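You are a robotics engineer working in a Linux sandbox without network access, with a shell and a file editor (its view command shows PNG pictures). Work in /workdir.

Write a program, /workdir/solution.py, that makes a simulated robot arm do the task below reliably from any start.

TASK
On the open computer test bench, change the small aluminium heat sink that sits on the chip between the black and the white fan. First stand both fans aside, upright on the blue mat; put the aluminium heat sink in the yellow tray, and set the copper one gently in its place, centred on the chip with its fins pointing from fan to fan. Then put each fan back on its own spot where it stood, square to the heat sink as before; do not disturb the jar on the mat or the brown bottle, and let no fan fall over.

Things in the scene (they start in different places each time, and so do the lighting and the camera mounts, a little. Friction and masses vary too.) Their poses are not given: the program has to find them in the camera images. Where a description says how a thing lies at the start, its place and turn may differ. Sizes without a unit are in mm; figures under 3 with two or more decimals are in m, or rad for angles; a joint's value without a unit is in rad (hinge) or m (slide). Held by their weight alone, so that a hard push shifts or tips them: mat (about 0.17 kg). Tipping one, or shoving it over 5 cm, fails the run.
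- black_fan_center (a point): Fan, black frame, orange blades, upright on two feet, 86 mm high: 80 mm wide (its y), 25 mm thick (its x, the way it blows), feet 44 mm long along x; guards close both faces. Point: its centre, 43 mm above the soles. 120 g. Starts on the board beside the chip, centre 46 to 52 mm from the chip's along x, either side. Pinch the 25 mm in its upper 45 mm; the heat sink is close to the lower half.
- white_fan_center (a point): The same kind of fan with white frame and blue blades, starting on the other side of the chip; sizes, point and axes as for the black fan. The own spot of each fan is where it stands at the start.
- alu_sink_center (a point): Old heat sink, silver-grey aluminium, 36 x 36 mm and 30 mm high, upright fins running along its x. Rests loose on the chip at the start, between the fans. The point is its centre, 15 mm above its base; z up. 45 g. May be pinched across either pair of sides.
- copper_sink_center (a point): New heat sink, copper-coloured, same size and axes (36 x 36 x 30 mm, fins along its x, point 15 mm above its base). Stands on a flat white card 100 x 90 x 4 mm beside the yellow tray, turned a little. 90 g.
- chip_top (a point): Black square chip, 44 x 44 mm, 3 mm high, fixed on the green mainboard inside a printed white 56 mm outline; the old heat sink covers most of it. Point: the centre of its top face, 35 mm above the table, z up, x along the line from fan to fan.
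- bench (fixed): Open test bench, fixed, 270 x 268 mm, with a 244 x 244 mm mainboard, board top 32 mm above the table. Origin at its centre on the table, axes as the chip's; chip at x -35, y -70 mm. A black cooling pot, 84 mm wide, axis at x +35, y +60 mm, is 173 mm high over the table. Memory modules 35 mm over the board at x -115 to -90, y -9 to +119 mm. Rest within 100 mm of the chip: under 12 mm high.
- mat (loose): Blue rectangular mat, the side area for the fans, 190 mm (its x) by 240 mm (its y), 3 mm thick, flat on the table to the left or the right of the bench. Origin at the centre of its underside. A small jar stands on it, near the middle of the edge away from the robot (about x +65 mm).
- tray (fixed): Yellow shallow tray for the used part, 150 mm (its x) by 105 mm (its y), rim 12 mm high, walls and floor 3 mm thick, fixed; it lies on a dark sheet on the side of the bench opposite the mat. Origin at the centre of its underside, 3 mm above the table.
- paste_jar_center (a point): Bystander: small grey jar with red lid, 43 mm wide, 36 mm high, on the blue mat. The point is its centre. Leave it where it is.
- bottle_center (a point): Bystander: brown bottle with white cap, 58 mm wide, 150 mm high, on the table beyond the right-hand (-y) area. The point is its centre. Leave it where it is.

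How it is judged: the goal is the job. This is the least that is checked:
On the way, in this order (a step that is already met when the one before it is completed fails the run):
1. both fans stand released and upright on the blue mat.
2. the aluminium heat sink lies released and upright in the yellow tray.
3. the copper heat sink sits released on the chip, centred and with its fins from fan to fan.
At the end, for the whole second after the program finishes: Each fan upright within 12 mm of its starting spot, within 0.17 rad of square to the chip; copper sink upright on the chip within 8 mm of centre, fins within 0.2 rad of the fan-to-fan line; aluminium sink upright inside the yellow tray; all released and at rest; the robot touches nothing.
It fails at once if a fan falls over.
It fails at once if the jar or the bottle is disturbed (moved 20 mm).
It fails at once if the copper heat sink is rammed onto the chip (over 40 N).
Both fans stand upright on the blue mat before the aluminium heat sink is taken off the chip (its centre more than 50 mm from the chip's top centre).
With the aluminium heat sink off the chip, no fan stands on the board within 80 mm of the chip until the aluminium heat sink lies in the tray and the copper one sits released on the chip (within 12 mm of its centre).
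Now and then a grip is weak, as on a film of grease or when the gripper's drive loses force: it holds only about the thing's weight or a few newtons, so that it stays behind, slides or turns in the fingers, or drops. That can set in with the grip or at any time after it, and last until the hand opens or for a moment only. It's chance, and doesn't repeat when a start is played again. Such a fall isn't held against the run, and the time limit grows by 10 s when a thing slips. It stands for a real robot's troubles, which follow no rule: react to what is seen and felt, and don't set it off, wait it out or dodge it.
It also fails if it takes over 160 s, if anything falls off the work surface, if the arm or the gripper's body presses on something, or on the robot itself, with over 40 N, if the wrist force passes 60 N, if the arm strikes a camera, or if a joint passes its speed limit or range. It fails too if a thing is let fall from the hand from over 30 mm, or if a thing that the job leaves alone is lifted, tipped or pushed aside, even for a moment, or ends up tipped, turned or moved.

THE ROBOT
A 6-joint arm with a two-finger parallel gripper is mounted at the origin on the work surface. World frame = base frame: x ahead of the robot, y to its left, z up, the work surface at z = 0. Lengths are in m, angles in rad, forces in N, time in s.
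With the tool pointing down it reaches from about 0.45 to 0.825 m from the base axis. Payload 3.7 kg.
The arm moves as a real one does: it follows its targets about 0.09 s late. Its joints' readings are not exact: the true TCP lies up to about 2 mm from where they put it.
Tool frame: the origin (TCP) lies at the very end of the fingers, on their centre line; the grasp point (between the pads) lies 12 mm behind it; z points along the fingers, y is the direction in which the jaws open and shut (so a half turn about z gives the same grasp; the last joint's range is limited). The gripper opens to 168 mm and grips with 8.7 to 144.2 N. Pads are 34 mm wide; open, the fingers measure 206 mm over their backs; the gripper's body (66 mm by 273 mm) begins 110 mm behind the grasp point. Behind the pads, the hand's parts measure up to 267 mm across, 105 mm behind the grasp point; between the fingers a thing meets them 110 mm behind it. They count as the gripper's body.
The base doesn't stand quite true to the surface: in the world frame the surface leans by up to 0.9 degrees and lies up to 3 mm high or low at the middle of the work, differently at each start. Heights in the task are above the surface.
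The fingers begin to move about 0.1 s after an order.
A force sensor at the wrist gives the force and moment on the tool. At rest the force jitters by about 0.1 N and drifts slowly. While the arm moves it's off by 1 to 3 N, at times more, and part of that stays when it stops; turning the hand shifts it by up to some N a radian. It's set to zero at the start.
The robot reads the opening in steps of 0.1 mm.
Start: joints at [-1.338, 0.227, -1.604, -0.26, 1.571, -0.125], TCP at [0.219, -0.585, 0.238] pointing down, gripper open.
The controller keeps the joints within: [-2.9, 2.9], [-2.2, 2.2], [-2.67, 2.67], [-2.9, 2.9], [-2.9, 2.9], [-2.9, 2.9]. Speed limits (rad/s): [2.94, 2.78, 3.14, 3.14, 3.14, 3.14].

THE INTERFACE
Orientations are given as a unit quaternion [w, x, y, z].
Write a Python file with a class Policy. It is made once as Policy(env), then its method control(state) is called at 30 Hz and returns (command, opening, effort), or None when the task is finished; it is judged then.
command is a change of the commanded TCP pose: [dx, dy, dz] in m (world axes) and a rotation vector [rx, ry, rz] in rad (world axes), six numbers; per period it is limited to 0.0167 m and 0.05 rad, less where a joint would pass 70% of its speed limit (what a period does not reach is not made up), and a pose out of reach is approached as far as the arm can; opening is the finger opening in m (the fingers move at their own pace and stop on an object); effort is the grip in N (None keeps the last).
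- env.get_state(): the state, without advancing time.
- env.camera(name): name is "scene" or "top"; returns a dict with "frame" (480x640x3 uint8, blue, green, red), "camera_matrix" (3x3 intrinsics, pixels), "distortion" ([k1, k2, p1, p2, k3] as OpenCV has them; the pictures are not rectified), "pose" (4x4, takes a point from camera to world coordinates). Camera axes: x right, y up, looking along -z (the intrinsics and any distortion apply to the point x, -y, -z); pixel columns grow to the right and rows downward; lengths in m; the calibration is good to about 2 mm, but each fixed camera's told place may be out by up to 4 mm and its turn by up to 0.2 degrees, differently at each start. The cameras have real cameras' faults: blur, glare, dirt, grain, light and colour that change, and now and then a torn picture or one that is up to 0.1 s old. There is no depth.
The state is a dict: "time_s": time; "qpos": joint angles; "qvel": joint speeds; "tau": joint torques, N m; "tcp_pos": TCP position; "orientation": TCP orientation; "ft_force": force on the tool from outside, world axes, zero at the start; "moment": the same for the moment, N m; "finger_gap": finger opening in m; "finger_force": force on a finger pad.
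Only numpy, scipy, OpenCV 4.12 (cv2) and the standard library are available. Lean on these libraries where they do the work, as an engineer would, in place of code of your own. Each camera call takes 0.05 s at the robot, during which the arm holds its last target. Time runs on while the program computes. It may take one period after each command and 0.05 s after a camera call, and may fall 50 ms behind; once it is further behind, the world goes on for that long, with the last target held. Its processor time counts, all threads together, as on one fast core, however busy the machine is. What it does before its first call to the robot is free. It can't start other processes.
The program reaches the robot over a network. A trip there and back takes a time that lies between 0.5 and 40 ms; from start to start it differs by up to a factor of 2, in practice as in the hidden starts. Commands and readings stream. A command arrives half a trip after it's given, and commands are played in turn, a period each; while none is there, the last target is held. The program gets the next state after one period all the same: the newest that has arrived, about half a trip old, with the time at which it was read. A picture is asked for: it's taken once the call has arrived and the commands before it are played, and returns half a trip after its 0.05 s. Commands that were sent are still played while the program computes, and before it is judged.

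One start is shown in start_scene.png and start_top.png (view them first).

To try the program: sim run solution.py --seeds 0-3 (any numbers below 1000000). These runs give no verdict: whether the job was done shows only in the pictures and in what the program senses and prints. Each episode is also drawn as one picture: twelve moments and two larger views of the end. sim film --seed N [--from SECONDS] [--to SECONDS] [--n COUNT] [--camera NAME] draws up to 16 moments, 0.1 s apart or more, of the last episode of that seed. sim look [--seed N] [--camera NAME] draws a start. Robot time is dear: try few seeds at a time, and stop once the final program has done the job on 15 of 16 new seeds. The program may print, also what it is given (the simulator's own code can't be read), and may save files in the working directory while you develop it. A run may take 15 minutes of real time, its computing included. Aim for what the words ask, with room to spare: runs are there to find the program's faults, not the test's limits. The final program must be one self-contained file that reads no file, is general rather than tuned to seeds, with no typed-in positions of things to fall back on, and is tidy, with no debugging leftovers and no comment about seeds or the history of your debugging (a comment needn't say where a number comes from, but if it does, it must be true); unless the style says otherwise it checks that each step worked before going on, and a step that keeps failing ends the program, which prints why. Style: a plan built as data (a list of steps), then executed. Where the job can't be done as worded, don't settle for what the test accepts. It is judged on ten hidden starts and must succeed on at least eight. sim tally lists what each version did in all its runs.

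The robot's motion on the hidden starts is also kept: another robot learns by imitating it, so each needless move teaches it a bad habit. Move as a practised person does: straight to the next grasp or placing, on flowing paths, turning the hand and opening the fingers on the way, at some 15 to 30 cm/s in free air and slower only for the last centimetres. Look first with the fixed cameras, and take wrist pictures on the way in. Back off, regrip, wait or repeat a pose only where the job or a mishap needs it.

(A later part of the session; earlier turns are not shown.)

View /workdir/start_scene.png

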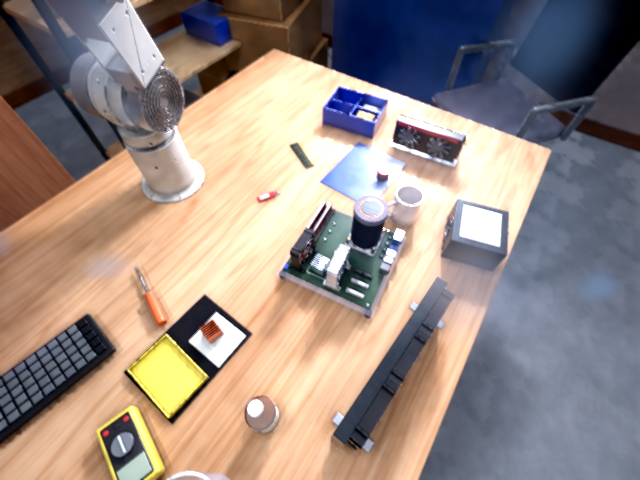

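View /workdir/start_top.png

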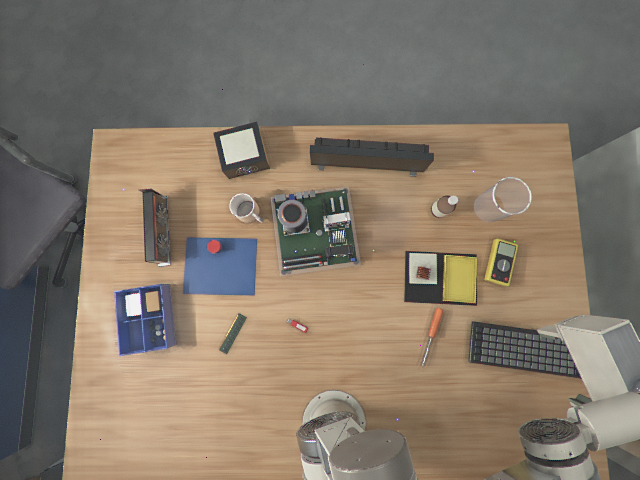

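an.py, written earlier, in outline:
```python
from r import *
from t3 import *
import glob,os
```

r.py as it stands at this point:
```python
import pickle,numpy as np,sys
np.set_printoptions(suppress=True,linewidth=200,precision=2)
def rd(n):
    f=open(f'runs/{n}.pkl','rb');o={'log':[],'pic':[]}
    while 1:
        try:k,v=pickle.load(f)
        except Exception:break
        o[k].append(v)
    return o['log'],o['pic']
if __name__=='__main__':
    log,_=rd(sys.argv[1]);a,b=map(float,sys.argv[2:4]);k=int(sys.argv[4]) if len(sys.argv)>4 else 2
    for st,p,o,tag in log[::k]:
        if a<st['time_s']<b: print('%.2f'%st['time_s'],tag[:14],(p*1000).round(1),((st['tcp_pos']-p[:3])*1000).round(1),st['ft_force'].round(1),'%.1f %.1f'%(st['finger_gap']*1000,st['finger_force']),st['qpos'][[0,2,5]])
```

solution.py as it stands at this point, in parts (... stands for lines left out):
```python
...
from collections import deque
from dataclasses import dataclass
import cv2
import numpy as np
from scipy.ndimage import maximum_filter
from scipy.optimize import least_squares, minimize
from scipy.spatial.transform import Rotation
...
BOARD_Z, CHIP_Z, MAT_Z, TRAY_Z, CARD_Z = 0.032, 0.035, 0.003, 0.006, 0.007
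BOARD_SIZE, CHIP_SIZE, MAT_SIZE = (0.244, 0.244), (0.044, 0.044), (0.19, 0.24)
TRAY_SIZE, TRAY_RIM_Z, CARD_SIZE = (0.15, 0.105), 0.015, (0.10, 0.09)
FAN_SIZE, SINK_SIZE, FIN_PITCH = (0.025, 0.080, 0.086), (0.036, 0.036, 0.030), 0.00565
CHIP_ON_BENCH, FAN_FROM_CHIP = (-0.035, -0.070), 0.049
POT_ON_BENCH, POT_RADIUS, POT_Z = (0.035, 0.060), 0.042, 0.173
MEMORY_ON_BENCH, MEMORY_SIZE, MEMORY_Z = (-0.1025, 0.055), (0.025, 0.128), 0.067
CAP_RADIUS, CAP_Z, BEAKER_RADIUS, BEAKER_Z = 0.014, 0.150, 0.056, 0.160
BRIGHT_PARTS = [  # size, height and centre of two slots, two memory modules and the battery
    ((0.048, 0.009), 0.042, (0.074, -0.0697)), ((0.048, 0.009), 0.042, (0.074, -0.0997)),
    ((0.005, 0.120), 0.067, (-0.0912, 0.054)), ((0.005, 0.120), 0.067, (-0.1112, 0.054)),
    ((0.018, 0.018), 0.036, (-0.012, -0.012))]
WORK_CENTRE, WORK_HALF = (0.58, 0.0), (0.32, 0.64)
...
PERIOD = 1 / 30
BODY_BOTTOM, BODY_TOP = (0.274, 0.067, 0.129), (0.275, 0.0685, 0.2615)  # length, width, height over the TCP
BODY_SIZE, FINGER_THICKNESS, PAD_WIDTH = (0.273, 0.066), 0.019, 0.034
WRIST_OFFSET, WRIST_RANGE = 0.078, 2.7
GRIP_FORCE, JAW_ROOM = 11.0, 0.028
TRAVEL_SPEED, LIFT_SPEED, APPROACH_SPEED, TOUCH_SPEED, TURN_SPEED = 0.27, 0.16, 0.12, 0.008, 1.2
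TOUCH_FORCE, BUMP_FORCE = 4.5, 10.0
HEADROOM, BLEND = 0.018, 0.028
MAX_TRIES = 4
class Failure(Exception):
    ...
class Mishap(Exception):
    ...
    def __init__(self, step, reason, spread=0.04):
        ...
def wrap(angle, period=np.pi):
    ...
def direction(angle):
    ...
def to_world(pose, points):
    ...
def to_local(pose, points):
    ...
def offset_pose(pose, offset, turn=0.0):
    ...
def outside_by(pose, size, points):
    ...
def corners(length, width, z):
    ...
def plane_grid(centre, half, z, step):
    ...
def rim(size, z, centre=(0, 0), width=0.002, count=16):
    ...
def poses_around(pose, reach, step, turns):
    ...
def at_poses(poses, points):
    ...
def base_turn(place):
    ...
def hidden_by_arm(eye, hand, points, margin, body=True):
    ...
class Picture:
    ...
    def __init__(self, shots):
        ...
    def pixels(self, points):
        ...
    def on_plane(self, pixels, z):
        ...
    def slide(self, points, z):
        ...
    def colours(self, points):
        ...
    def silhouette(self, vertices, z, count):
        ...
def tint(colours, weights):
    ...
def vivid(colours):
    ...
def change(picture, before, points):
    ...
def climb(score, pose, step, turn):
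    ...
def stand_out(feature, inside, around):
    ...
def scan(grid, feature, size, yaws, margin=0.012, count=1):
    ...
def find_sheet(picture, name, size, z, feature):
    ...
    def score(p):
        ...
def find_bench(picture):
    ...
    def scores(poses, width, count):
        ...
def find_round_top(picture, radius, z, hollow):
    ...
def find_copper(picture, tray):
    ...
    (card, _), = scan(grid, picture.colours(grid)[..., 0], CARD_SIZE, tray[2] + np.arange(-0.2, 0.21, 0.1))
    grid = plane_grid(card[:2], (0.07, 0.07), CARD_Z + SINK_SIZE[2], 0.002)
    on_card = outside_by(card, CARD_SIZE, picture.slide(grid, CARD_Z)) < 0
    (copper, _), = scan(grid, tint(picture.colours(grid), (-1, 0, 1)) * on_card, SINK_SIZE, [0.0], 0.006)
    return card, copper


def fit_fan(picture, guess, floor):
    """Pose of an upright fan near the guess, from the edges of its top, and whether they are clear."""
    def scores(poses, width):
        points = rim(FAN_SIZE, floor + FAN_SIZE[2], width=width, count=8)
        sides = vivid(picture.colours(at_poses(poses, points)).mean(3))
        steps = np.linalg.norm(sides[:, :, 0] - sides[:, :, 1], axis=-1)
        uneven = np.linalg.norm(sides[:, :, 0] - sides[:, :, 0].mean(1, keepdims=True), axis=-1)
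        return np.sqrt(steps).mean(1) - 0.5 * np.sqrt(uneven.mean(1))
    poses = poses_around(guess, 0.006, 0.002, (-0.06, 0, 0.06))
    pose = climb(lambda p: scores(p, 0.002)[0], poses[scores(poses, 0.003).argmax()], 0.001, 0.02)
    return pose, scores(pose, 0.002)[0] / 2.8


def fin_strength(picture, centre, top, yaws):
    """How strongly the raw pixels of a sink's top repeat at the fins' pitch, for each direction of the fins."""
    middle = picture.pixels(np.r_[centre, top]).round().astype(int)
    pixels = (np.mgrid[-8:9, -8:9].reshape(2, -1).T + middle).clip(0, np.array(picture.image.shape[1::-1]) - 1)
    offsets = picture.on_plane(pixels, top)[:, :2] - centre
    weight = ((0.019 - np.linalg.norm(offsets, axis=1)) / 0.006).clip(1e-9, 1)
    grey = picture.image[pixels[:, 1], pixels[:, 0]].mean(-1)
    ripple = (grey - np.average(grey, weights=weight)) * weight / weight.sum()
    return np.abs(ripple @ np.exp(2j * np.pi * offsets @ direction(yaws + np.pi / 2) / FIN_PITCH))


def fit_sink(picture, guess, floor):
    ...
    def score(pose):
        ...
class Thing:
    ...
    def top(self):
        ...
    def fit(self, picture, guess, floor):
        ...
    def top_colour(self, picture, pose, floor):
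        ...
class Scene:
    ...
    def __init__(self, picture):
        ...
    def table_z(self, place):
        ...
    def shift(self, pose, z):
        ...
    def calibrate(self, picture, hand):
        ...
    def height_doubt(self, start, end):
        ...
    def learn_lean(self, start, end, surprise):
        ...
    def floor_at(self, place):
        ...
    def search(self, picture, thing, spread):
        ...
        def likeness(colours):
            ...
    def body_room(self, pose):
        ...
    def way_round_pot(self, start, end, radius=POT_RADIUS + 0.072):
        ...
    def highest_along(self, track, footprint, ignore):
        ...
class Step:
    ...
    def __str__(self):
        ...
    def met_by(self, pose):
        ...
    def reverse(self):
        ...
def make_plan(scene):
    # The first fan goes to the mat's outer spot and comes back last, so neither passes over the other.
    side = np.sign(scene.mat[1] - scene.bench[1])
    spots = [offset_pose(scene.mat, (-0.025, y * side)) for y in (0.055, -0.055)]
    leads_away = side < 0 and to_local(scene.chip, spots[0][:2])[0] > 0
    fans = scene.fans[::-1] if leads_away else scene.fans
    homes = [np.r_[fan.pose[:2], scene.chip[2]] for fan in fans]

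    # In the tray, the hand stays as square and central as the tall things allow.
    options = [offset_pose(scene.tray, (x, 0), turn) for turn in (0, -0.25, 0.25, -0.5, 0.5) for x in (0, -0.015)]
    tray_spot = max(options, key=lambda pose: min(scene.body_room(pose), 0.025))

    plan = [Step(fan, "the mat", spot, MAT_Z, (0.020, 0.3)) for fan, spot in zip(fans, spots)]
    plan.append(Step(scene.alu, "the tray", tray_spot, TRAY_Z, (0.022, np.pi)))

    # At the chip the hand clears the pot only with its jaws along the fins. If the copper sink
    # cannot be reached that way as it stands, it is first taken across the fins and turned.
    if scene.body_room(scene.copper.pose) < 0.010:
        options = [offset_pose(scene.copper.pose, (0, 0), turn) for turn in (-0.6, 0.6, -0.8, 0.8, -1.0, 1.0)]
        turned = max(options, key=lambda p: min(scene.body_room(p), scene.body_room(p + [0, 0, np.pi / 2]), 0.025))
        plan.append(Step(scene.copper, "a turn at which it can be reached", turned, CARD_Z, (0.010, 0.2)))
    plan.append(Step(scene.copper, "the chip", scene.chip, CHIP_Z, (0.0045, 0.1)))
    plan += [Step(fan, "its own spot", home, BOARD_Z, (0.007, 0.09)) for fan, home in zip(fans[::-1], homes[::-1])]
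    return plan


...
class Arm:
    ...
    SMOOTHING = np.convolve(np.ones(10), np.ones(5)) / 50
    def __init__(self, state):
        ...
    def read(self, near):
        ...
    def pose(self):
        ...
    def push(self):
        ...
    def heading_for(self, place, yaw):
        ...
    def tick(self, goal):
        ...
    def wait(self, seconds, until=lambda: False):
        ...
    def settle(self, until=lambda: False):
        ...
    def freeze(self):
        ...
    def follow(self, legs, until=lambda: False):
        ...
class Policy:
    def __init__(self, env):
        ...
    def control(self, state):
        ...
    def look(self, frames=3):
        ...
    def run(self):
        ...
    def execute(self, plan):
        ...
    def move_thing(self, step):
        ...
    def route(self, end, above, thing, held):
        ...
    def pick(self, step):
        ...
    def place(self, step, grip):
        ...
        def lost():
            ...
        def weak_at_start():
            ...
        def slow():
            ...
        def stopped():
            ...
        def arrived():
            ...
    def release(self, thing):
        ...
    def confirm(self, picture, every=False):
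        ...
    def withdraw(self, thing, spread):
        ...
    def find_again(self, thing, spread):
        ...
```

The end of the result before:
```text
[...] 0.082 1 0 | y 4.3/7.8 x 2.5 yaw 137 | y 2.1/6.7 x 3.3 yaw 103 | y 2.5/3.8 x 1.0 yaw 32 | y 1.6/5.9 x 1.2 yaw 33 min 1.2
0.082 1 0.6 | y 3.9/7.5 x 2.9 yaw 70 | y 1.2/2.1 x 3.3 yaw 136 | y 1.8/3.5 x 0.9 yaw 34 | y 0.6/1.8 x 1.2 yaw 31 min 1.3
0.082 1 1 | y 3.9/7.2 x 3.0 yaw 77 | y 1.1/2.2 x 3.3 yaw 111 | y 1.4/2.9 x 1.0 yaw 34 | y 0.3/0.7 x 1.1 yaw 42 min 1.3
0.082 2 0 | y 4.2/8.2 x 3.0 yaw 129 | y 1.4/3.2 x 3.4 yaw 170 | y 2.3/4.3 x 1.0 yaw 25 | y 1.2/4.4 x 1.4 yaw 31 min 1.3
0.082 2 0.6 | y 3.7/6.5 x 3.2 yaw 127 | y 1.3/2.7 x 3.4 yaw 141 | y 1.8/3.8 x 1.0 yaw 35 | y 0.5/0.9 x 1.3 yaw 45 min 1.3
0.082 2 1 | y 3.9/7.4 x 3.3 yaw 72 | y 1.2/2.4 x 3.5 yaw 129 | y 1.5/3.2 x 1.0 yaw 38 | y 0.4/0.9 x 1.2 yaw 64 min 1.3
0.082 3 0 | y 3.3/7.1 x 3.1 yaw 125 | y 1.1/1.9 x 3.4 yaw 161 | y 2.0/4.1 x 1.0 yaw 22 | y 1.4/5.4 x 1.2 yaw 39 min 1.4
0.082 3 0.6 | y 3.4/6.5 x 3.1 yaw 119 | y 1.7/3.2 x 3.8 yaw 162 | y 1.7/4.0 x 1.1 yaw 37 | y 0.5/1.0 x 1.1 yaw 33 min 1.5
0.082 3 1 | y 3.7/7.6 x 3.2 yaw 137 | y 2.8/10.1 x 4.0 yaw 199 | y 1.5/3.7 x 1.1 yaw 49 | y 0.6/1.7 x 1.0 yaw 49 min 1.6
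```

```bash
cd /workdir; python3 - <<'E'
s=open('ff2.py').read()
a=s.index('def mk');b=s.index('def ev')
s=s[:a]+'''def mk(L,W,wd,mx,my,gain,un,cnt):
  def fit(picture,guess,floor):
    top=floor+.086
    par=(to_local(guess,picture.eye[:2])*.086/1.1/.004).clip(-1,1)*[mx,my]
    w=1+np.array([par[0],-par[0],par[1],-par[1]]);pts=rim((W,L),top,width=wd,count=cnt)
    def scores(poses):
        c=picture.colours(at_poses(poses,pts)).mean(3);g=c.mean(-1,keepdims=True);sides=g+gain*(c-g);steps=np.linalg.norm(sides[:,:,0]-sides[:,:,1],axis=-1)
        ins=sides[:,:,0];uneven=np.linalg.norm(ins-np.average(ins,1,weights=w)[:,None],axis=-1)
        return np.sqrt(steps)@w/4-un*np.sqrt(uneven@w/4)
    poses=poses_around(guess,.006,.002,(-.06,0,.06));p=climb(lambda p:scores(p)[0],poses[scores(poses).argmax()],.001,.02);return p,scores(p)[0]/2.8
  return fit
'''+s[b:s.index('for L in')]+'''
for mx in(0,.7):
  for gain in(2,3.5,6):
    for un in (.5,1):
      for wd in(.0015,.002): ev(f'{mx} {gain} {un} {wd}',mk(.081,.025,wd,mx,.8,gain,un,16))
'''
open('ff3.py','w').write(s)
E
python3 ff3.py
```

```text
old | y 5.3/9.0 x 0.9 yaw 60 | y 2.4/6.1 x 2.1 yaw 74 | y 2.9/4.8 x 1.0 yaw 21 | y 1.7/6.2 x 1.2 yaw 28 min 1.2
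0 2 0.5 0.0015 | y 4.2/7.3 x 2.7 yaw 86 | y 1.6/4.0 x 2.6 yaw 67 | y 1.9/4.1 x 0.9 yaw 30 | y 0.5/1.5 x 1.2 yaw 28 min 1.0
0 2 0.5 0.002 | y 4.7/8.2 x 1.0 yaw 78 | y 1.2/2.4 x 1.9 yaw 79 | y 2.0/4.3 x 1.0 yaw 23 | y 0.5/0.9 x 1.3 yaw 36 min 1.1
0 2 1 0.0015 | y 4.6/8.3 x 2.4 yaw 71 | y 0.8/1.4 x 2.5 yaw 55 | y 1.9/4.1 x 0.9 yaw 32 | y 0.4/0.9 x 1.3 yaw 54 min 0.5
0 2 1 0.002 | y 4.7/8.6 x 1.0 yaw 78 | y 1.2/2.5 x 1.9 yaw 112 | y 2.0/4.1 x 1.0 yaw 64 | y 0.6/1.5 x 1.3 yaw 38 min 0.7
0 3.5 0.5 0.0015 | y 4.0/7.2 x 2.4 yaw 82 | y 1.7/4.0 x 2.5 yaw 65 | y 1.9/4.3 x 0.9 yaw 35 | y 0.5/1.1 x 1.2 yaw 39 min 1.1
0 3.5 0.5 0.002 | y 4.2/8.0 x 0.9 yaw 55 | y 1.3/2.5 x 1.8 yaw 73 | y 2.0/4.5 x 1.0 yaw 29 | y 0.5/1.0 x 1.2 yaw 29 min 1.3
0 3.5 1 0.0015 | y 4.2/8.0 x 1.1 yaw 93 | y 2.3/6.1 x 2.3 yaw 67 | y 1.9/4.1 x 1.0 yaw 33 | y 0.5/1.3 x 1.2 yaw 44 min 0.6
0 3.5 1 0.002 | y 4.5/9.2 x 0.9 yaw 64 | y 2.7/6.0 x 2.4 yaw 51 | y 2.1/4.2 x 1.1 yaw 51 | y 0.6/1.6 x 1.2 yaw 38 min 0.8
0 6 0.5 0.0015 | y 4.1/7.0 x 1.6 yaw 92 | y 2.6/5.4 x 2.8 yaw 82 | y 2.0/4.5 x 0.9 yaw 43 | y 0.8/2.2 x 1.1 yaw 38 min 1.4
0 6 0.5 0.002 | y 4.2/8.1 x 0.8 yaw 86 | y 2.5/5.9 x 2.5 yaw 87 | y 2.2/4.7 x 1.0 yaw 50 | y 0.8/1.6 x 1.2 yaw 60 min 1.6
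0 6 1 0.0015 | y 4.2/6.9 x 1.8 yaw 131 | y 3.2/5.7 x 3.4 yaw 165 | y 2.0/4.2 x 0.9 yaw 78 | y 1.1/2.7 x 1.1 yaw 41 min 0.7
0 6 1 0.002 | y 4.6/9.8 x 0.8 yaw 71 | y 3.0/5.9 x 2.6 yaw 73 | y 2.2/4.4 x 1.1 yaw 61 | y 1.0/2.5 x 1.2 yaw 51 min 0.9
0.7 2 0.5 0.0015 | y 4.1/7.4 x 1.3 yaw 83 | y 1.0/1.7 x 1.8 yaw 74 | y 1.9/4.3 x 0.9 yaw 36 | y 0.7/2.0 x 1.3 yaw 42 min 0.9
0.7 2 0.5 0.002 | y 4.6/8.2 x 1.3 yaw 93 | y 1.1/2.1 x 1.9 yaw 79 | y 2.0/4.4 x 0.9 yaw 30 | y 0.5/1.1 x 1.4 yaw 44 min 1.1
0.7 2 1 0.0015 | y 4.8/8.5 x 1.4 yaw 111 | y 1.2/2.2 x 2.2 yaw 77 | y 1.9/4.0 x 0.9 yaw 48 | y 0.6/1.3 x 1.4 yaw 62 min 0.5
0.7 2 1 0.002 | y 4.8/9.6 x 1.5 yaw 146 | y 1.2/2.5 x 2.2 yaw 89 | y 2.1/4.0 x 1.1 yaw 33 | y 0.5/1.3 x 1.4 yaw 44 min 0.7
0.7 3.5 0.5 0.0015 | y 4.0/7.4 x 1.4 yaw 84 | y 1.9/4.0 x 2.4 yaw 75 | y 1.9/4.3 x 0.9 yaw 39 | y 0.6/1.3 x 1.3 yaw 47 min 1.1
0.7 3.5 0.5 0.002 | y 4.4/8.3 x 1.4 yaw 118 | y 1.5/3.5 x 2.7 yaw 71 | y 2.1/4.5 x 0.9 yaw 36 | y 0.6/1.2 x 1.3 yaw 38 min 1.3
0.7 3.5 1 0.0015 | y 4.4/10.3 x 1.6 yaw 105 | y 2.0/6.0 x 3.0 yaw 78 | y 1.8/4.1 x 1.0 yaw 32 | y 0.9/2.3 x 1.4 yaw 70 min 0.6
0.7 3.5 1 0.002 | y 4.9/10.1 x 1.6 yaw 99 | y 2.4/5.8 x 2.5 yaw 102 | y 2.1/4.2 x 1.0 yaw 51 | y 0.8/2.7 x 1.4 yaw 58 min 0.9
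0.7 6 0.5 0.0015 | y 4.0/7.3 x 1.3 yaw 101 | y 2.3/5.1 x 2.7 yaw 92 | y 2.0/4.5 x 0.9 yaw 47 | y 1.3/4.1 x 1.3 yaw 44 min 1.3
0.7 6 0.5 0.002 | y 4.5/10.3 x 1.2 yaw 81 | y 2.1/5.5 x 2.7 yaw 87 | y 2.2/4.7 x 0.9 yaw 47 | y 1.1/3.2 x 1.3 yaw 69 min 1.5
0.7 6 1 0.0015 | y 4.4/10.6 x 1.4 yaw 86 | y 2.7/5.2 x 2.9 yaw 144 | y 1.9/4.1 x 0.9 yaw 62 | y 1.3/3.9 x 1.3 yaw 62 min 0.7
0.7 6 1 0.002 | y 4.8/10.4 x 1.3 yaw 68 | y 3.1/6.0 x 2.7 yaw 105 | y 2.2/4.4 x 1.1 yaw 72 | y 1.2/3.6 x 1.5 yaw 79 min 1.0
```

```bash
cd /workdir; python3 - <<'E'
s=open('solution.py').read()
def R(a,b):
    global s
    assert s.count(a)==1,(a,s.count(a)); s=s.replace(a,b)
a=s.index('def fit_fan');b=s.index('def fin_strength')
s=s[:a]+'''def fit_fan(picture, guess, floor):
    """Pose of an upright fan near the guess, from the edges of its top, and how clear they are."""
    # The end that faces the camera blends into the fan's own side, so the other end counts for more.
    facing = 0.8 * np.clip(to_local(guess, picture.eye[:2])[1] / 0.05, -1, 1)
    weights = np.array([1, 1, 1 + facing, 1 - facing]) / 4

    def scores(poses, count):
        points = rim(FAN_SIZE, floor + FAN_SIZE[2], count=count)
        inner, outer = vivid(picture.colours(at_poses(poses, points)).mean(3)).transpose(2, 0, 1, 3)
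        uneven = np.linalg.norm(inner - (weights @ inner)[:, None], axis=-1) @ weights
        return np.sqrt(np.linalg.norm(inner - outer, axis=-1)) @ weights - 0.5 * np.sqrt(uneven)
    poses = poses_around(guess, 0.006, 0.002, (-0.06, 0, 0.06))
    pose = climb(lambda p: scores(p, 16)[0], poses[scores(poses, 12).argmax()], 0.001, 0.02)
    return pose, scores(pose, 16)[0] / 2.8


'''+s[b:]
R('(0.0045, 0.1)','(0.005, 0.12)');R('(0.007, 0.09)','(0.008, 0.12)')
R('''floor, **search):''','floor):') if 'floor, **search):' in s else None
open('solution.py','w').write(s)
E
cat > drop.py <<'E'

_D=Policy
class Policy(_D):
    def __init__(s,env):
        super().__init__(env); s.at=None; s.used={}; s.rng=np.random.default_rng()
    def place(s,step,grip):
        k=step.thing.name; s.used[k]=s.used.get(k,0)+1
        if 'sink' in k and s.used[k]==1 and 'turn' not in step.where:
            d=np.linalg.norm(step.pose[:2]-step.thing.pose[:2])/.27
            s.at=s.arm.state['time_s']+.45+s.rng.uniform(0,d)
        return (yield from super().place(step,grip))
    def control(s,st):
        c=super().control(st)
        if c and s.at and s.at<st['time_s']<s.at+.25:
            if st['time_s']<s.at+.035: print('  DROP',round(st['time_s'],1),st['tcp_pos'].round(3))
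            c=(c[0],.040,c[2])
        return c
E
mkdir -p old; mv runs/* old/; cat solution.py hook.py drop.py > dev.py; sim run dev.py --seeds 24-27 | grep -v touch
```

```text
seed 24: ran (43.09 s, 0.79 s of it while the program computed)
  peaks (forces smoothed over 0.04 s; joint_speed as a share of its limit): {'wrist_N': 8.86, 'joint_speed': 0.5}
  printed:
      dump /workdir/runs/0.42535.pkl
      fit near fan d [-0.3  1.1] dyaw 0.02 rating 3.6
      fit far fan d [-1.3 -1.1] dyaw 0.01 rating 2.1
      DROP 19.2 [ 0.587 -0.126  0.091]
    20.1 s, aluminium sink to the tray: it slipped from the fingers
      fit aluminium sink d [-1.3 11.5] dyaw 1.55 rating 2.0
      fit aluminium sink d [-2.5  6.2] dyaw 1.13 rating 0.6
      fit aluminium sink d [-3.1  2.4] dyaw -0.35 rating 0.9
      fit aluminium sink d [-2.4 -3.1] dyaw 1.35 rating 1.9
    25.7 s, aluminium sink to the tray: no firm grip
      fit aluminium sink d [ 0.4 -6.5] dyaw 0.03 rating 0.4
      fit aluminium sink d [ 2.8 -0.3] dyaw -0.16 rating 1.4
      fit aluminium sink d [4.1 1.5] dyaw 1.48 rating 1.1
      fit aluminium sink d [ 8.6 -2.3] dyaw -1.51 rating 1.1
    31.9 s, aluminium sink to the tray: no firm grip
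      fit aluminium sink d [6.8 0.6] dyaw -1.55 rating 1.0
      fit aluminium sink d [-6.   3.2] dyaw -0.11 rating 0.4
      fit aluminium sink d [-2.5  5.1] dyaw 0.03 rating 0.4
      fit aluminium sink d [40.9  6.3] dyaw -1.57 rating 1.5
    37.5 s, aluminium sink to the tray: no firm grip
      fit aluminium sink d [0.2 9.4] dyaw -0.17 rating 0.8
      fit aluminium sink d [18.3 -7.8] dyaw 0.67 rating 0.0
      fit aluminium sink d [ 1.8 -2.9] dyaw 1.55 rating 0.7
      fit aluminium sink d [-20.1  10.6] dyaw -1.51 rating 0.1
      fit aluminium sink d [-2.9  2.1] dyaw -0.33 rating 0.9
      fit aluminium sink d [-6.2 -5.5] dyaw -0.03 rating 0.8
      fit aluminium sink d [-11.5   7.8] dyaw -0.03 rating 1.0
      fit aluminium sink d [-5.2  5.9] dyaw -0.09 rating 0.5
    Stopped: the aluminium sink is not found standing upright
seed 25: ran (43.49 s, 0.75 s of it while the program computed)
  peaks (forces smoothed over 0.04 s; joint_speed as a share of its limit): {'wrist_N': 10.2, 'joint_speed': 0.48}
  printed:
      dump /workdir/runs/0.43613.pkl
      fit far fan d [ 2.2 -0.5] dyaw -0.02 rating 3.4
      fit near fan d [0.9 9.7] dyaw -0.03 rating 2.3
      DROP 17.7 [0.566 0.101 0.099]
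    18.7 s, aluminium sink to the tray: it slipped from the fingers
      fit aluminium sink d [ 6.5 -1.7] dyaw 0.90 rating 0.6
      fit aluminium sink d [ 1.1 33.9] dyaw 1.51 rating 0.2
      fit aluminium sink d [6.6 4.8] dyaw 1.53 rating 0.9
      fit aluminium sink d [7.4 8.2] dyaw 1.53 rating 1.4
    25.1 s, aluminium sink to the tray: no firm grip
      fit aluminium sink d [2.2 0.2] dyaw 0.60 rating 0.3
      fit aluminium sink d [ 5.9 -4.9] dyaw -0.93 rating 0.4
      fit aluminium sink d [3.4 6.1] dyaw 0.01 rating 0.9
      fit aluminium sink d [ 3.4 -2.7] dyaw 0.05 rating 2.3
    30.7 s, aluminium sink to the tray: no firm grip
      fit aluminium sink d [4.8 2.6] dyaw -1.21 rating 0.6
      fit aluminium sink d [-0.4  7.1] dyaw 0.73 rating 0.7
      fit aluminium sink d [1.9 2.8] dyaw -0.33 rating 0.3
      fit aluminium sink d [ 2.1 -6.9] dyaw 0.10 rating 0.9
      fit aluminium sink d [ 2.8 -7.8] dyaw -1.21 rating 0.4
      fit aluminium sink d [-1.2  4.1] dyaw 1.55 rating 0.3
      fit aluminium sink d [-0.5  0.2] dyaw -0.01 rating 0.4
      fit aluminium sink d [ 5.  25.9] dyaw 1.53 rating 1.4
    39.3 s, aluminium sink to the tray: no firm grip
      fit aluminium sink d [7.9 1.8] dyaw 1.49 rating 0.2
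      fit aluminium sink d [5.9 9.2] dyaw 1.51 rating 1.2
      fit aluminium sink d [  3.4 -12.5] dyaw 1.55 rating 1.4
      fit aluminium sink d [6.4 4.9] dyaw 1.55 rating 1.4
    Stopped: aluminium sink to the tray: no firm grip (try 4)
seed 26: stopped at 21.27 s: the force at the wrist passed 60 N (21.27 s, 0.26 s of it while the program computed)
  peaks (forces smoothed over 0.04 s; joint_speed as a share of its limit): {'wrist_N': 60.32, 'joint_speed': 0.31}
  printed:
      dump /workdir/runs/0.45523.pkl
      fit near fan d [1.4 4.7] dyaw 0.04 rating 2.4
      fit far fan d [1.2 0.9] dyaw -0.02 rating 4.3
      DROP 20.5 [ 0.528 -0.18   0.09 ]
seed 27: stopped at 24.52 s: the force at the wrist passed 60 N (24.52 s, 0.33 s of it while the program computed)
  peaks (forces smoothed over 0.04 s; joint_speed as a share of its limit): {'wrist_N': 61.98, 'joint_speed': 0.26}
  printed:
      dump /workdir/runs/0.41214.pkl
      fit near fan d [0.6 0.3] dyaw -0.00 rating 3.2
      fit far fan d [ 1.5 -2.4] dyaw 0.02 rating 1.9
      DROP 19.1 [0.51  0.244 0.098]
    20.0 s, aluminium sink to the tray: it slipped from the fingers
      fit aluminium sink d [6.1 2.4] dyaw 1.27 rating 1.1
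      fit aluminium sink d [ 3.1 -7.2] dyaw -0.23 rating 0.8
      fit aluminium sink d [-6.9 -0.8] dyaw -0.13 rating 0.9
      fit aluminium sink d [ 8.4 -2. ] dyaw 0.47 rating 0.3
    24.4 s, aluminium sink to the tray: the fingers met something on the way
seed 24 drawn, picture: /workdir/pics/film_36_24.png
seed 25 drawn, picture: /workdir/pics/film_36_25.png
seed 26 drawn, picture: /workdir/pics/film_36_26.png
seed 27 drawn, picture: /workdir/pics/film_36_27.png
4 run
```

```bash
cd /workdir; cat > c2.py <<'E'
from an import *
L=[]
for n,k,P in (('0.42535',4,(.58,-.19)),('0.43613',4,(.56,.15)),('0.41214',4,(.5,.3))):
    log,pics=rd(n)
    for j in (k,-1):
        v=Picture(pics[j][2]);L.append(crop(v,np.r_[P,.03],60,5)[0])
cv2.imwrite('pics/a.png',mos(L,3))
E
python3 c2.py; python3 r.py 0.45523 20.3 22 1; sim film --seed 26 --from 20.3 --to 21.3 --n 8 --camera top
```

View /workdir/pics/a.png

View /workdir/pics/film_36_27.png

```text
20.32 place aluminiu [  532.3  -181.7    88.7 -3127.4] [39.8 -8.4  7.2] [ 2.2 -1.4 -0.2] 36.1 11.0 [-0.45 -1.92  1.1 ]
20.35 place aluminiu [  523.5  -179.7    87.6 -3129. ] [40.  -8.4  7.4] [-0.6 -2.3  0.2] 36.1 11.0 [-0.45 -1.95  1.1 ]
20.38 place aluminiu [  514.8  -177.8    86.5 -3130.6] [39.9 -8.4  7.4] [ 0.8 -1.6  0.7] 36.1 11.0 [-0.46 -1.98  1.09]
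20.42 place aluminiu [  506.1  -175.9    85.4 -3132.2] [39.7 -8.4  7.4] [ 0.6 -1.4 -1.1] 36.1 11.0 [-0.46 -2.01  1.09]
20.45 place aluminiu [  497.4  -173.9    84.3 -3133.8] [39.6 -8.4  7.3] [ 0.4 -0.3 -0.5] 36.1 11.0 [-0.46 -2.05  1.09]
20.48 place aluminiu [  488.7  -172.     83.2 -3135.4] [39.5 -8.4  7.3] [-2.  -0.1  0.2] 36.1 11.0 [-0.47 -2.08  1.09]
20.52 place aluminiu [  479.9  -170.1    82.1 -3137. ] [39.4 -8.5  7.3] [-0.8 -0.7  0.2] 36.1 11.0 [-0.47 -2.11  1.08]
20.55 place aluminiu [  471.2  -168.1    81.  -3138.6] [39.4 -8.5  7.3] [ 0.3 -0.5  0.3] 36.1 11.0 [-0.48 -2.14  1.08]
20.58 place aluminiu [  462.5  -166.2    79.8 -3140.2] [39.4 -8.5  7.3] [ 0.1  0.1 -1.3] 36.1 11.0 [-0.48 -2.17  1.08]
20.62 place aluminiu [  454.1  -164.3    78.6 -3141.7] [39.1 -8.5  7.4] [ 0.7  2.  -1. ] 36.1 11.0 [-0.49 -2.2   1.08]
20.65 place aluminiu [  446.   -162.5    77.2 -3143.2] [38.4 -8.3  7.7] [ 1.1 -0.2 -0.1] 37.6 0.0 [-0.49 -2.23  1.07]
20.68 place aluminiu [  438.6  -160.9    75.5 -3144.6] [37.2 -8.1  8.3] [-0.3  0.2 -1.1] 38.9 0.0 [-0.5  -2.26  1.07]
20.72 place aluminiu [  431.8  -159.4    73.4 -3145.8] [35.3 -7.7  9.2] [ 0.1  1.3 -0.3] 39.4 0.0 [-0.5  -2.29  1.07]
20.75 place aluminiu [  426.   -158.1    70.9 -3146.9] [32.8 -7.2 10.6] [-0.4  0.7 -1.2] 39.7 0.0 [-0.51 -2.32  1.06]
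20.78 place aluminiu [  421.   -157.     68.  -3147.8] [29.7 -6.6 12.4] [-1.8 -0.1 -1.7] 39.9 0.0 [-0.51 -2.35  1.06]
20.82 place aluminiu [  416.8  -156.1    64.7 -3148.6] [26.4 -6.  14.5] [ 0.9 -1.3  0.4] 39.9 0.0 [-0.52 -2.37  1.06]
20.85 place aluminiu [  413.6  -155.3    61.  -3149.2] [22.9 -5.4 16.9] [-0.4 -0.9  0.5] 40.0 0.0 [-0.52 -2.4   1.05]
20.88 place aluminiu [  411.2  -154.8    57.  -3149.6] [19.4 -4.8 19.3] [-0.3  0.3  0.5] 38.1 0.0 [-0.52 -2.42  1.05]
20.92 place aluminiu [  409.7  -154.5    52.6 -3149.9] [16.  -4.3 21.7] [-2.1 -0.5  1.2] 34.7 0.0 [-0.53 -2.44  1.05]
20.95 place aluminiu [  408.8  -154.3    48.1 -3150.1] [12.8 -3.8 23.6] [-2.6 -1.1  0.8] 30.3 0.0 [-0.53 -2.46  1.04]
20.98 place aluminiu [  408.3  -154.2    43.8 -3150.1] [ 9.9 -3.4 25. ] [-1.8 -0.2  0.5] 25.5 0.0 [-0.53 -2.47  1.04]
21.02 place aluminiu [  408.2  -154.1    39.6 -3150.2] [ 7.5 -3.  25.7] [-1.6  0.1  1.5] 20.6 0.0 [-0.54 -2.48  1.04]
21.05 place aluminiu [  408.2  -154.1    35.8 -3150.2] [ 5.8 -2.7 25.5] [-0.6  0.3  1.1] 15.5 0.0 [-0.54 -2.49  1.04]
21.08 place aluminiu [  408.2  -154.1    32.6 -3150.2] [ 4.5 -2.4 24.3] [-0.4  0.1  0.5] 10.3 0.0 [-0.54 -2.5   1.04]
21.12 place aluminiu [  408.2  -154.1    29.8 -3150.2] [ 3.6 -2.1 22.1] [-0.5  0.7  1.5] 12.0 0.0 [-0.54 -2.51  1.04]
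21.15 place aluminiu [  408.2  -154.1    27.7 -3150.2] [ 2.9 -1.8 19.2] [-0.7  0.2  0.3] 15.5 0.0 [-0.54 -2.51  1.04]
21.18 place aluminiu [  408.2  -154.1    25.9 -3150.2] [ 2.2 -1.4 15.9] [-0.4  1.  -0.7] 20.0 0.0 [-0.54 -2.51  1.04]
21.22 place aluminiu [  408.2  -154.1    24.7 -3150.2] [ 1.5 -0.9 12.5] [-0.3  0.2 -1.9] 24.8 0.0 [-0.54 -2.52  1.04]
21.25 place aluminiu [  408.2  -154.1    23.9 -3150.2] [ 1.9 -1.  10.1] [-17.6   8.8  87.2] 29.4 46.2 [-0.54 -2.52  1.04]
picture: /workdir/pics/part_2_26.png
```

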